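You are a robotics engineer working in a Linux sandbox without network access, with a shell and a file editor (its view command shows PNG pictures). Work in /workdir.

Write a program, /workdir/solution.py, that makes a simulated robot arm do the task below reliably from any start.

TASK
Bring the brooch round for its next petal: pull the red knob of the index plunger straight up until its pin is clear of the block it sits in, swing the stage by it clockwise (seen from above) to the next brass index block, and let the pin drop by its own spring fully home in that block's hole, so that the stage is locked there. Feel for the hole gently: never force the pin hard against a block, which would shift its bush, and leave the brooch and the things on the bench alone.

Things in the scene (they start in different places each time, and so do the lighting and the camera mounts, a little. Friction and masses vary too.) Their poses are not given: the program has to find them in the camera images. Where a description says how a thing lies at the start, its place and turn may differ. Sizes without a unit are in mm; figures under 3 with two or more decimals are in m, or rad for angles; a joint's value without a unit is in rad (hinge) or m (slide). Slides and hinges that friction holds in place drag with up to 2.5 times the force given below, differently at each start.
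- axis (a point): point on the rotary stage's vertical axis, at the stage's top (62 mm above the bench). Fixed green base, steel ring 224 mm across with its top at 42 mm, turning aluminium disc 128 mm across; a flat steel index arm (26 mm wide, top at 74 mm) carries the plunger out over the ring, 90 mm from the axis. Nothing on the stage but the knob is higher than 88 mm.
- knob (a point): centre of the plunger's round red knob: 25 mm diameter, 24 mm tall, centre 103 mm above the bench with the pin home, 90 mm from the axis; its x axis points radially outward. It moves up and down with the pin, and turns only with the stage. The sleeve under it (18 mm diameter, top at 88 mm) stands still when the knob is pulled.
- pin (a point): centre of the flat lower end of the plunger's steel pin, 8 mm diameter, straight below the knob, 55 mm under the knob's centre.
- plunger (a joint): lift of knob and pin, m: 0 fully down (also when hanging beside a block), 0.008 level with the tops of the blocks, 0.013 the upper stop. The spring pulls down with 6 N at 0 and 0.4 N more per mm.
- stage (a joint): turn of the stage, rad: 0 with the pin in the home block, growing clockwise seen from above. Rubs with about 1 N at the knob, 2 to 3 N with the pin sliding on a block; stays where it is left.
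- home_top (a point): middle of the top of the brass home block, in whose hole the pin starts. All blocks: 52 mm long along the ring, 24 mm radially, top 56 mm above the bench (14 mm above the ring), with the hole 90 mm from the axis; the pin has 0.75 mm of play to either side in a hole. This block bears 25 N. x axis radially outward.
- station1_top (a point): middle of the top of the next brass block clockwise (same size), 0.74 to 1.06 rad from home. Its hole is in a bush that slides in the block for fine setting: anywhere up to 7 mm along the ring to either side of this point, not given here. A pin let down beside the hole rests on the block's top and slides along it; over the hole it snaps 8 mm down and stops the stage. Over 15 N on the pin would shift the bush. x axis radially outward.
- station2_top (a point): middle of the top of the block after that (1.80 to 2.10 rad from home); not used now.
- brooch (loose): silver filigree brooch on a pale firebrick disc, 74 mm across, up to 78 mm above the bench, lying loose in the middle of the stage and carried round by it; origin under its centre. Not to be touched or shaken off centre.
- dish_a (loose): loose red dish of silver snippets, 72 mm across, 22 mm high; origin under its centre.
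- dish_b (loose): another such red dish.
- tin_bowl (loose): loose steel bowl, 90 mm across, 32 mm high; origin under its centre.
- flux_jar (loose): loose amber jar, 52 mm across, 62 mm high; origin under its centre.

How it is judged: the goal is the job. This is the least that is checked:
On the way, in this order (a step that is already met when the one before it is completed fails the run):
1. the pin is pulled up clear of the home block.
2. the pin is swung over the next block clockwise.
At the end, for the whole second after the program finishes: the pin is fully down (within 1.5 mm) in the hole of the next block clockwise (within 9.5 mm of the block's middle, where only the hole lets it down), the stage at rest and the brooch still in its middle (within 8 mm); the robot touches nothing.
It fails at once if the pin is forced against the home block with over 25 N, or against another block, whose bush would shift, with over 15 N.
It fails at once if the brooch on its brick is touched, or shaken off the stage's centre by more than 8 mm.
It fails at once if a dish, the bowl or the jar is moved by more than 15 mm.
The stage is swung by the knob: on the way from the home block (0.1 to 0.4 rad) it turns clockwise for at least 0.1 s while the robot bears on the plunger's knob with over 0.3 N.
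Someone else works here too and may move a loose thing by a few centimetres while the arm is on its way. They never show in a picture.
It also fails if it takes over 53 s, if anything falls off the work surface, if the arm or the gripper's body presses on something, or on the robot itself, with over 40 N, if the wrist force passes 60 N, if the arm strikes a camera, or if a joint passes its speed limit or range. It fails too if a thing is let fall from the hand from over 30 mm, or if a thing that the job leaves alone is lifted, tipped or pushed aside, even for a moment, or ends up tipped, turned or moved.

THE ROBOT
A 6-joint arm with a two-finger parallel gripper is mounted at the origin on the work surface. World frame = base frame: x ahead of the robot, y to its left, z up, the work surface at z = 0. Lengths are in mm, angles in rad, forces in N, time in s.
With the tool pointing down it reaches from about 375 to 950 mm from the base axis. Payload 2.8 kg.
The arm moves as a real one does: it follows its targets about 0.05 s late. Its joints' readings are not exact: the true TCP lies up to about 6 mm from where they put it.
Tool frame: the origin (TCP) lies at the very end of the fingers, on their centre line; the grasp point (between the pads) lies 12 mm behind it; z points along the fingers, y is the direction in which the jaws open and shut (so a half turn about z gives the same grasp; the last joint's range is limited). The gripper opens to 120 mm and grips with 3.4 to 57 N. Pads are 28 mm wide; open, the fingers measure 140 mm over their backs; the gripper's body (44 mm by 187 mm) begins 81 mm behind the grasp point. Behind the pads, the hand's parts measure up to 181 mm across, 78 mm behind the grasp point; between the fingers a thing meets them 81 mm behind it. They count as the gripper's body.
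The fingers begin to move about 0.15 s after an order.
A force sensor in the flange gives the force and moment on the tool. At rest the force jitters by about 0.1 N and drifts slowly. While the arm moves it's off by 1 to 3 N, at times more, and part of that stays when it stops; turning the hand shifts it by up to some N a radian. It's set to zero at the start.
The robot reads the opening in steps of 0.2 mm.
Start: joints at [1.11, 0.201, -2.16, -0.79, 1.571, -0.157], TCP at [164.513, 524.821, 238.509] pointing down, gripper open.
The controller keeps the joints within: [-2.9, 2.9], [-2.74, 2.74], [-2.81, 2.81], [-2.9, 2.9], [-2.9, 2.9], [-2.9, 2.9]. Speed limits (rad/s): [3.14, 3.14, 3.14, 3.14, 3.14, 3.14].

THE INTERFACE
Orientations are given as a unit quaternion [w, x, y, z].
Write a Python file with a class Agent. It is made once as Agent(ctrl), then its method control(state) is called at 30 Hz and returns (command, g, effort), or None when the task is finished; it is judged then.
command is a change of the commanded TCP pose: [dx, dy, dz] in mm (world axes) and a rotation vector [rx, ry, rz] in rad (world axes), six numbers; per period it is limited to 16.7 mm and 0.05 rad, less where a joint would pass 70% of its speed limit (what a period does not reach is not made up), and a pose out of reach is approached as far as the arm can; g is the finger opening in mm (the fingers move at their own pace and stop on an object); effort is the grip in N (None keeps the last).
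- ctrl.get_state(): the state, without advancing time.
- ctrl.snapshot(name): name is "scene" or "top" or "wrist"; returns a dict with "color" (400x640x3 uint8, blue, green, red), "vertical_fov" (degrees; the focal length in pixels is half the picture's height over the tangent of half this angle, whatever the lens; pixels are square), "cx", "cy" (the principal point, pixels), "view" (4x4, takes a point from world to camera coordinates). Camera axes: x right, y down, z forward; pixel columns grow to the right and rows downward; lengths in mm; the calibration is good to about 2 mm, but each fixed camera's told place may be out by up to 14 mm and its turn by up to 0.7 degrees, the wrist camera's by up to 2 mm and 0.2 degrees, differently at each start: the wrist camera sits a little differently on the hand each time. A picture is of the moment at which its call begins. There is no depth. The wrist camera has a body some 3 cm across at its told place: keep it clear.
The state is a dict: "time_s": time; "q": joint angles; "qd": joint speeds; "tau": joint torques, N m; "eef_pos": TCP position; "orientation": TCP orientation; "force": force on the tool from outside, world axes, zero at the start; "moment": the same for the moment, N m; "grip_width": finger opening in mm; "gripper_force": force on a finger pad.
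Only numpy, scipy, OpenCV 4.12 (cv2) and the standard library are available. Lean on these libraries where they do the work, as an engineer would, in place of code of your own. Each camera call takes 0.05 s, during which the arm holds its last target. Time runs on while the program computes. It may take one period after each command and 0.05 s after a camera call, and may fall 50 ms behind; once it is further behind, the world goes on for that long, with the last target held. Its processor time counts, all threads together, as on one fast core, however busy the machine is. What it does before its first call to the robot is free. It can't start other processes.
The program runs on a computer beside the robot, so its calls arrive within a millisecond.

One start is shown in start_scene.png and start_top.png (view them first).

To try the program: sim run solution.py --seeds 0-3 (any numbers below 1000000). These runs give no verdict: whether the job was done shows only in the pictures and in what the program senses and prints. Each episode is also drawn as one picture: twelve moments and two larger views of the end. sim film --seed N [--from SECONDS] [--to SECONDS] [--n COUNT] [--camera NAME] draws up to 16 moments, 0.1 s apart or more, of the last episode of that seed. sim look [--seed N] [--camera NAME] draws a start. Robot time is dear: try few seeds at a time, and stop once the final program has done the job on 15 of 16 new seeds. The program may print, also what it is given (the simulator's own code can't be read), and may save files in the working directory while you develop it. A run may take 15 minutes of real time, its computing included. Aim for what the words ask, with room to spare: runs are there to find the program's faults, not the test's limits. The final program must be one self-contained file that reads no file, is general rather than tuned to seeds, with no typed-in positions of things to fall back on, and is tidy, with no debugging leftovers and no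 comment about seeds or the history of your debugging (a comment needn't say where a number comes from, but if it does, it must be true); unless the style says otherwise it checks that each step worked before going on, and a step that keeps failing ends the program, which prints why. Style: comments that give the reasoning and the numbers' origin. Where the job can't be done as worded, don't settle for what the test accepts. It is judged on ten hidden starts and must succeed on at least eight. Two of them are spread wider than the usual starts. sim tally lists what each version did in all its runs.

View /workdir/start_scene.png

View /workdir/start_top.png

```bash
cd /workdir; ls -la; sim --help; sim run --help; sim look --help; sim film --help; nproc
```

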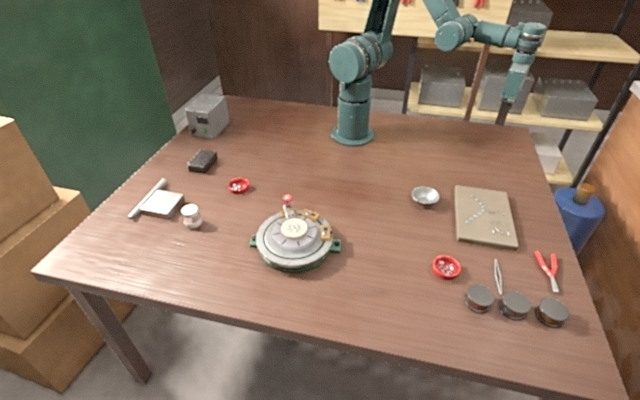

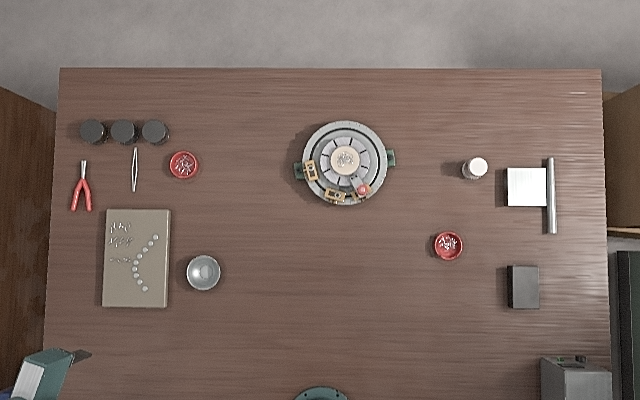

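```text
total 708
drwxr-xr-x  3 agent agent   4096 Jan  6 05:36 .
drwxr-xr-x 23 root  root    4096 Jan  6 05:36 ..
drwxr-xr-x  2 agent agent   4096 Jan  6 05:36 pics
-rw-r--r--  1 agent agent 356525 Jan  1  1970 start_scene.png
-rw-r--r--  1 agent agent 349616 Jan  1  1970 start_top.png
usage: sim [-h] {run,look,film,tally} ...

positional arguments:
  {run,look,film,tally}

options:
  -h, --help            show this help message and exit
usage: sim run [-h] [--seeds SEEDS] [--film] program

positional arguments:
  program

options:
  -h, --help     show this help message and exit
  --seeds SEEDS
  --film
usage: sim look [-h] [--seed SEED] [--camera CAMERA]

options:
  -h, --help       show this help message and exit
  --seed SEED
  --camera CAMERA
usage: sim film [-h] [--seed SEED] [--from START] [--to STOP] [--n N]
                [--camera CAMERA]

options:
  -h, --help       show this help message and exit
  --seed SEED
  --from START
  --to STOP
  --n N
  --camera CAMERA
4
```

```bash
cd /workdir; for s in 1 2 3 4 5 6; do sim look --seed $s --camera top; done; sim look --seed 1 --camera wrist; ls pics; sim tally
```

```text
picture: /workdir/pics/look_1.png
picture: /workdir/pics/look_2.png
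picture: /workdir/pics/look_3.png
picture: /workdir/pics/look_4.png
picture: /workdir/pics/look_5.png
picture: /workdir/pics/look_6.png
picture: /workdir/pics/look_7.png
look_1.png
look_2.png
look_3.png
look_4.png
look_5.png
look_6.png
look_7.png
no runs yet
```

```bash
cd /workdir; python3 -c "
import cv2,numpy as np
I=[cv2.imread(f'pics/look_{i}.png') for i in range(1,8)]
print([i.shape for i in I])
I.append(I[0]*0)
cv2.imwrite('m.png',np.vstack([np.hstack(I[i:i+2]) for i in range(0,8,2)]))"
```

View /workdir/m.png

```text
[(400, 640, 3), (400, 640, 3), (400, 640, 3), (400, 640, 3), (400, 640, 3), (400, 640, 3), (400, 640, 3)]
```

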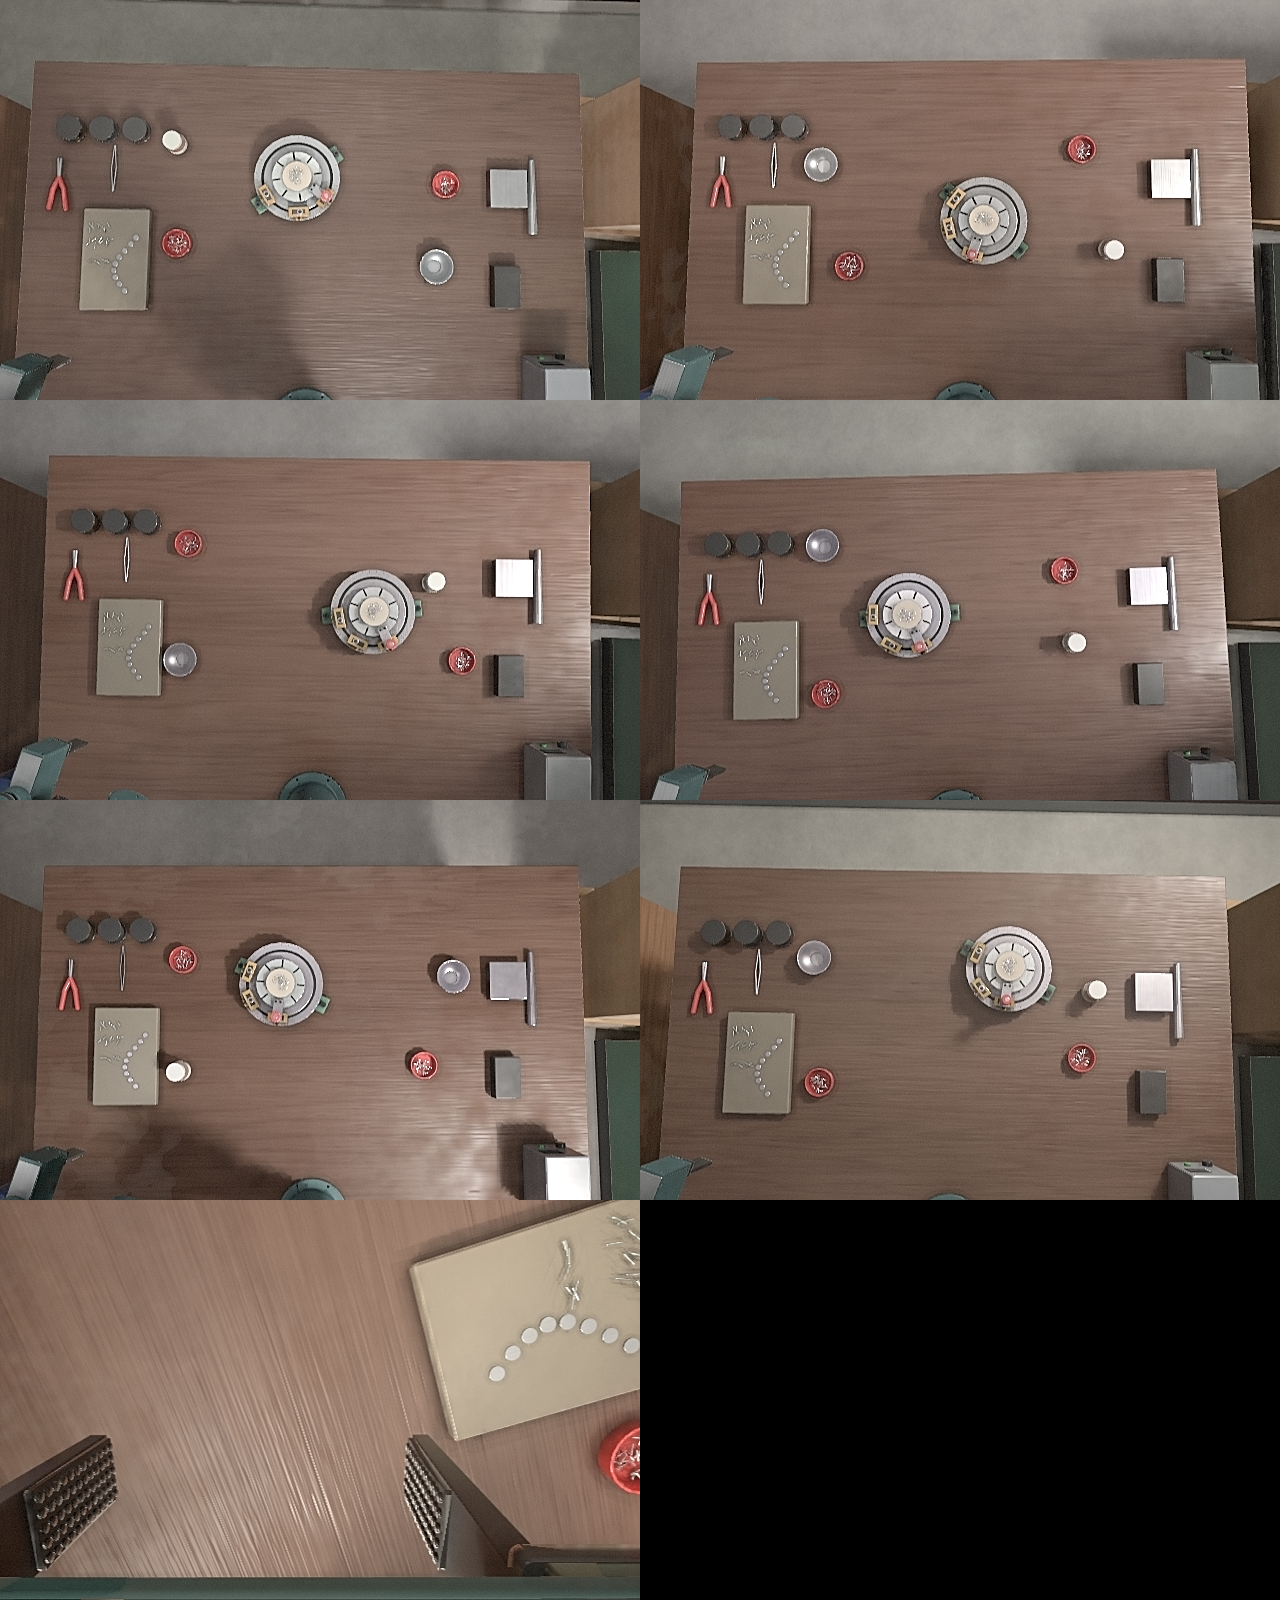

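```bash
cd /workdir; mkdir -p d; cat > e0.py <<'E'
import numpy as np,pickle,time
np.set_printoptions(precision=3,suppress=True)
class Agent:
    def __init__(s,c):
        st=c.get_state();print(st)
        D={n:c.snapshot(n) for n in('top','scene','wrist')}
        for n,d in D.items(): print(n,d['vertical_fov'],d['cx'],d['cy'],list(d),'\n',np.linalg.inv(d['view']))
        pickle.dump((st,D),open('d/start_%d.pk'%int(D['top']['color'].sum()),'wb'))
    def control(s,st): return None
E
sim run e0.py --seeds 1-2; ls d
```

```text
seed 1: ran (1.45 s)
  peaks (forces smoothed over 0.04 s; joint_speed as a share of its limit): {'wrist_N': 0.04, 'joint_speed': 0.0}
  printed:
    {'time_s': 0.0, 'q': array([ 1.11 ,  0.201, -2.161, -0.786,  1.571, -0.157]), 'qd': array([-0.001, -0.   ,  0.   , -0.001, -0.   ,  0.   ]), 'tau': array([  0.044, -40.868,  23.61 ,  -3.891,   0.055,   0.04 ]), 'eef_pos': array([163.957, 523.709, 237.435]), 'orientation': array([ 0.001,  0.806,  0.592, -0.002]), 'force': array([0., 0., 0.]), 'moment': array([0.008, 0.006, 0.003]), 'gripper_force': 0.0, 'grip_width': 120.102}
    top 47.17537168740725 320.5027812182497 205.95886890028765 ['color', 'vertical_fov', 'cx', 'cy', 'view'] 
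     [[   0.015   -0.997    0.075  465.205]
     [  -1.      -0.016   -0.019    7.472]
     [   0.02    -0.075   -0.997 1217.824]
     [   0.       0.       0.       1.   ]]
    scene 56.89478634861368 320.2207094235582 198.8558714850669 ['color', 'vertical_fov', 'cx', 'cy', 'view'] 
     [[  -0.268    0.633   -0.726 1402.683]
     [   0.963    0.166   -0.211  218.026]
     [  -0.013   -0.756   -0.654  809.794]
     [   0.       0.       0.       1.   ]]
    wrist 51.41853778455607 313.12991768069423 201.64835057487267 ['color', 'vertical_fov', 'cx', 'cy', 'view'] 
     [[  0.955  -0.288  -0.074 204.412]
     [ -0.297  -0.926  -0.234 583.09 ]
     [ -0.001   0.245  -0.969 400.938]
     [  0.      0.      0.      1.   ]]
seed 2: ran (1.45 s)
  peaks (forces smoothed over 0.04 s; joint_speed as a share of its limit): {'wrist_N': 0.04, 'joint_speed': 0.0}
  printed:
    {'time_s': 0.0, 'q': array([ 1.11 ,  0.201, -2.161, -0.786,  1.571, -0.157]), 'qd': array([-0.001, -0.001,  0.002, -0.001, -0.001, -0.001]), 'tau': array([  0.035, -40.906,  23.588,  -3.899,   0.012,  -0.031]), 'eef_pos': array([163.951, 523.712, 237.436]), 'orientation': array([ 0.001,  0.806,  0.592, -0.002]), 'force': array([0., 0., 0.]), 'moment': array([-0.   ,  0.001,  0.001]), 'gripper_force': 0.0, 'grip_width': 120.102}
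    top 47.17537168740725 320.5027812182497 205.95886890028765 ['color', 'vertical_fov', 'cx', 'cy', 'view'] 
     [[   0.001   -0.997    0.071  470.037]
     [  -0.999    0.001    0.033  -25.013]
     [  -0.033   -0.071   -0.997 1228.008]
     [   0.       0.       0.       1.   ]]
    scene 56.89478634861368 320.2207094235582 198.8558714850669 ['color', 'vertical_fov', 'cx', 'cy', 'view'] 
     [[  -0.275    0.607   -0.745 1385.029]
     [   0.961    0.191   -0.199  227.625]
     [   0.022   -0.771   -0.636  803.612]
     [   0.       0.       0.       1.   ]]
    wrist 51.41853778455607 313.12991768069423 201.64835057487267 ['color', 'vertical_fov', 'cx', 'cy', 'view'] 
     [[  0.955  -0.288  -0.074 204.413]
     [ -0.297  -0.926  -0.234 583.09 ]
     [ -0.001   0.245  -0.969 400.938]
     [  0.      0.      0.      1.   ]]
2 run
start_80376181.pk
start_82845116.pk
```

```bash
cd /workdir; python3 -c "
import cv2,numpy as np
C=[(297,177),(343,220),(371,212),(267,215),(281,183),(368,168)]
I=[cv2.imread(f'pics/look_{i+1}.png')[y-55:y+55,x-55:x+55] for i,(x,y) in enumerate(C)]
I=[cv2.resize(i,None,fx=4,fy=4,interpolation=cv2.INTER_CUBIC) for i in I]
cv2.imwrite('m.png',np.vstack([np.hstack(I[i:i+3]) for i in (0,3)]))"
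```

View /workdir/m.png

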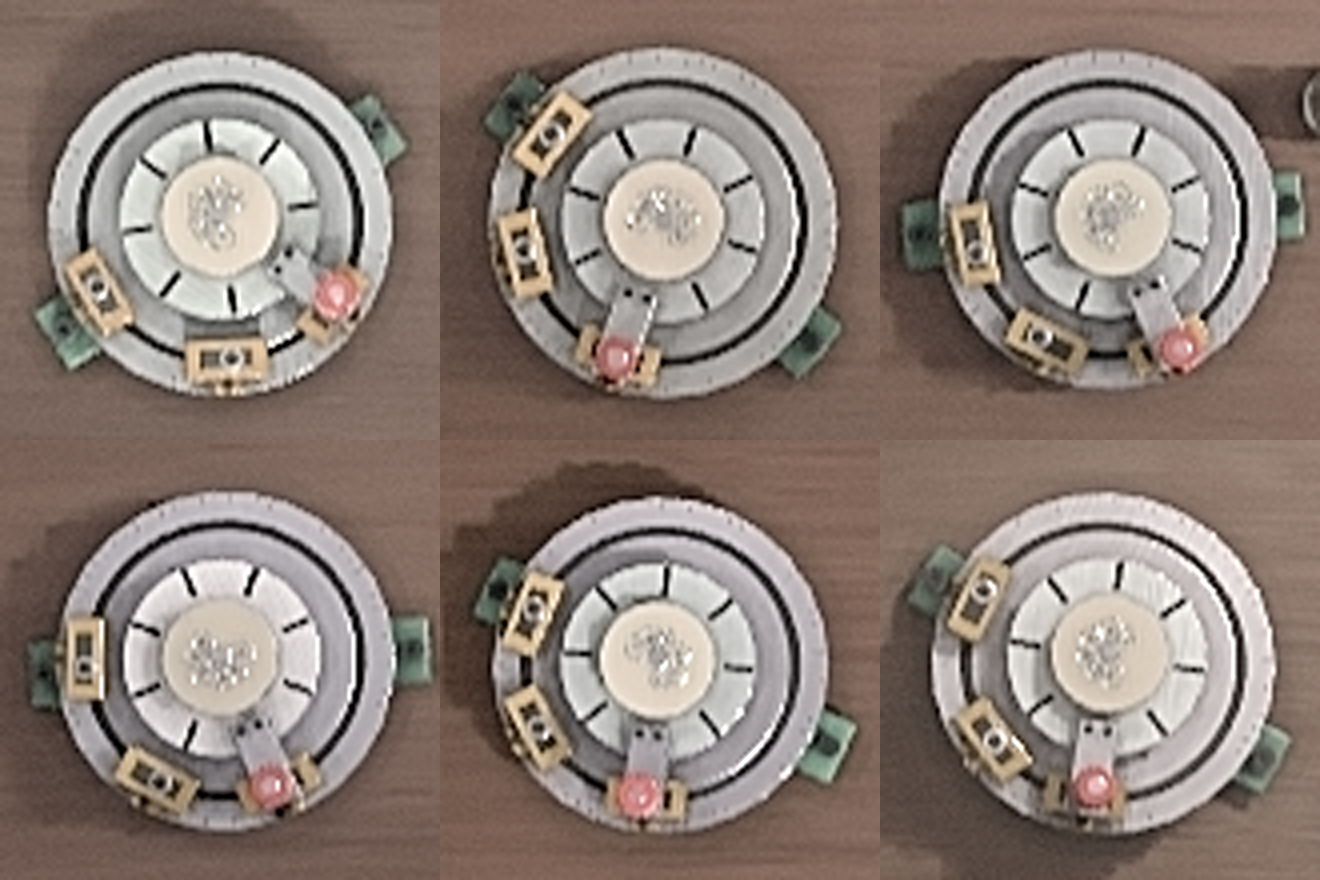

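```bash
cd /workdir; cat > e1.py <<'E'
import numpy as np,pickle,cv2
from scipy.spatial.transform import Rotation as Rot
from scipy.ndimage import map_coordinates, gaussian_filter1d
np.set_printoptions(precision=3,suppress=True)
class Picture:
    def __init__(s,d):
        s.bgr=d['color'];s.view=np.array(d['view']);s.f=200/np.tan(np.radians(d['vertical_fov'])/2);s.c=np.array([d['cx'],d['cy']])
        s.lab=cv2.cvtColor(s.bgr.astype(np.float32)/255,cv2.COLOR_BGR2Lab)
    def project(s,P):
        q=P@s.view[:3,:3].T+s.view[:3,3];return q[...,:2]/q[...,2:]*s.f+s.c
    def sample(s,P):
        uv=s.project(P).astype(np.float32);return cv2.remap(s.lab,uv[...,0],uv[...,1],cv2.INTER_LINEAR)
def polar(c,r,a,z):
    r,a=np.meshgrid(r,a);return np.stack([c[0]+r*np.cos(a),c[1]+r*np.sin(a),z+0*r],-1)
def coarse(p):
    xs=np.arange(200,1000,2.);ys=np.arange(-600,600,2.)
    X,Y=np.meshgrid(xs,ys,indexing='ij');L=p.sample(np.stack([X,Y,42+0*X],-1))
    g=np.arange(-130,131,2.);r=np.hypot(*np.meshgrid(g,g))
    dark=cv2.morphologyEx(L[...,0],cv2.MORPH_BLACKHAT,np.ones((7,7)))
    s1=cv2.matchTemplate(dark,np.exp(-(r-90)**2/18).astype(np.float32),cv2.TM_CCOEFF_NORMED)
    s2=cv2.matchTemplate(-L[...,1],(r<112).astype(np.float32),cv2.TM_CCOEFF_NORMED)
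    i,j=np.unravel_index(np.argmax(s1+s2),s1.shape);c=np.array([xs[i+65],ys[j+65]])
    a=np.radians(np.arange(360.));red=gaussian_filter1d(p.sample(polar(c,np.arange(82,99.),a,110))[...,1].mean(1),3,mode='wrap')
    print(c,s1[i,j],s2[i,j],red.max(),np.argmax(red));return c,a[np.argmax(red)]
def down(y): return Rot.from_euler('z',y)*Rot.from_euler('x',np.pi)
class Agent:
    def __init__(s,c):
        s.c=c;s.st=c.get_state();s.p=np.array(s.st['eef_pos']);s.R=Rot.from_quat(np.roll(s.st['orientation'],-1));s.g=120;s.gen=s.run()
    def control(s,st):
        s.st=st;return next(s.gen,None)
    def step(s,p,R):
        d=np.r_[p-s.p,(R*s.R.inv()).as_rotvec()];s.p=p;s.R=R;return d,s.g,10
    def move(s,p,R,T):
        p0,R0=s.p,s.R;w=(R*R0.inv()).as_rotvec();n=int(T*30)
        for k in range(1,n+1):
            u=(1-np.cos(np.pi*k/n))/2;yield s.step(p0+u*(p-p0),Rot.from_rotvec(u*w)*R0)
        for k in range(12): yield s.step(s.p,s.R)
        print(s.st['time_s'],s.p,s.st['eef_pos']-s.p,(Rot.from_quat(np.roll(s.st['orientation'],-1))*s.R.inv()).as_rotvec(),s.st['force'],s.st['q'])
    def run(s):
        D=[(s.st,s.c.snapshot('top'))];c,a=coarse(Picture(D[0][1]));e=np.array([np.cos(a),np.sin(a)]);R=down(a+np.pi)
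        for r,z,T in[(10,220,3),(30,170,1),(60,150,1),(90,135,1)]:
            yield from s.move(np.r_[c+r*e,z],R,T);D.append((s.st,s.c.snapshot('wrist')))
        pickle.dump((c,a,D),open('d/w_%d_%d.pk'%tuple(c),'wb'))
E
sim run e1.py --seeds 1-3; python3 -c "
import cv2,numpy as np,pickle,glob
F=sorted(glob.glob('d/w_*'));print(F)
cv2.imwrite('m.png',np.hstack([np.vstack([d['color'] for s,d in pickle.load(open(f,'rb'))[2][1:]]) for f in F]))"
```

View /workdir/m.png

```text
seed 1: ran (9.22 s, 0.07 s of it while the program computed)
  peaks (forces smoothed over 0.04 s; joint_speed as a share of its limit): {'wrist_N': 0.94, 'joint_speed': 0.23}
  printed:
    [628.  48.] 0.63361734 0.5480642 21.752272 232
    3.525 [621.843  40.12  220.   ] [0.312 1.149 0.939] [ 0.003 -0.003  0.   ] [-1.686 -0.471  0.111] [-0.074  0.377 -1.974 -0.783  1.574 -0.982]
    4.975 [609.53  24.36 170.  ] [0.624 1.028 0.92 ] [ 0.003 -0.004 -0.   ] [-1.615 -0.91   0.314] [-0.102  0.454 -2.05  -0.936  1.574 -1.009]
    6.425 [591.06    0.719 150.   ] [0.583 1.103 1.063] [ 0.004 -0.004 -0.   ] [-1.378 -0.263  0.202] [-0.145  0.469 -2.116 -1.018  1.575 -1.052]
    7.875 [572.59  -22.921 135.   ] [0.582 1.073 1.077] [ 0.004 -0.004 -0.   ] [-1.181 -0.54   0.066] [-0.191  0.48  -2.175 -1.087  1.575 -1.098]
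seed 2: ran (9.24 s, 0.09 s of it while the program computed)
  peaks (forces smoothed over 0.04 s; joint_speed as a share of its limit): {'wrist_N': 1.04, 'joint_speed': 0.27}
  printed:
    [518. -44.] 0.6292092 0.62338483 19.069498 159
    3.5417 [508.664 -40.416 220.   ] [0.4   1.155 0.996] [-0.002 -0.004 -0.   ] [-2.256 -0.911  0.251] [-0.246  0.159 -2.289 -0.882  1.57   0.121]
    4.9917 [489.993 -33.249 170.   ] [0.759 0.984 1.019] [-0.003 -0.004 -0.   ] [-2.476 -0.95   0.13 ] [-0.241  0.261 -2.387 -1.082  1.569  0.125]
    6.4417 [461.985 -22.498 150.   ] [0.593 1.066 1.091] [-0.003 -0.004  0.   ] [-2.224 -0.946  0.336] [-0.233  0.282 -2.479 -1.194  1.569  0.134]
    7.8917 [433.978 -11.747 135.   ] [0.593 1.089 1.08 ] [-0.003 -0.004  0.   ] [-2.2   -1.199 -0.276] [-0.223  0.302 -2.564 -1.3    1.569  0.143]
seed 3: ran (9.23 s, 0.08 s of it while the program computed)
  peaks (forces smoothed over 0.04 s; joint_speed as a share of its limit): {'wrist_N': 1.12, 'joint_speed': 0.34}
  printed:
    [ 524. -164.] 0.6590202 0.58314097 21.247818 204
    3.5333 [ 514.865 -168.067  220.   ] [0.194 1.175 1.106] [ 0.001 -0.005 -0.   ] [ 0.102 -1.316 -0.442] [-0.475  0.22  -2.206 -0.859  1.574 -0.893]
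    4.9833 [ 496.594 -176.202  170.   ] [0.708 1.037 0.993] [ 0.001 -0.005 -0.   ] [ 0.04  -0.92  -0.376] [-0.505  0.319 -2.289 -1.041  1.575 -0.923]
    6.4333 [ 469.187 -188.404  150.   ] [0.591 1.03  1.08 ] [ 0.001 -0.005 -0.   ] [ 0.675 -1.066  0.003] [-0.553  0.343 -2.361 -1.137  1.575 -0.971]
    7.8833 [ 441.781 -200.606  135.   ] [0.554 0.981 1.087] [ 0.001 -0.005 -0.   ] [ 0.731 -1.414  0.076] [-0.604  0.364 -2.425 -1.221  1.575 -1.023]
seed 1 drawn, picture: /workdir/pics/film_5_1.png
seed 2 drawn, picture: /workdir/pics/film_5_2.png
seed 3 drawn, picture: /workdir/pics/film_5_3.png
3 run
['d/w_518_-44.pk', 'd/w_524_-164.pk', 'd/w_628_48.pk']
```

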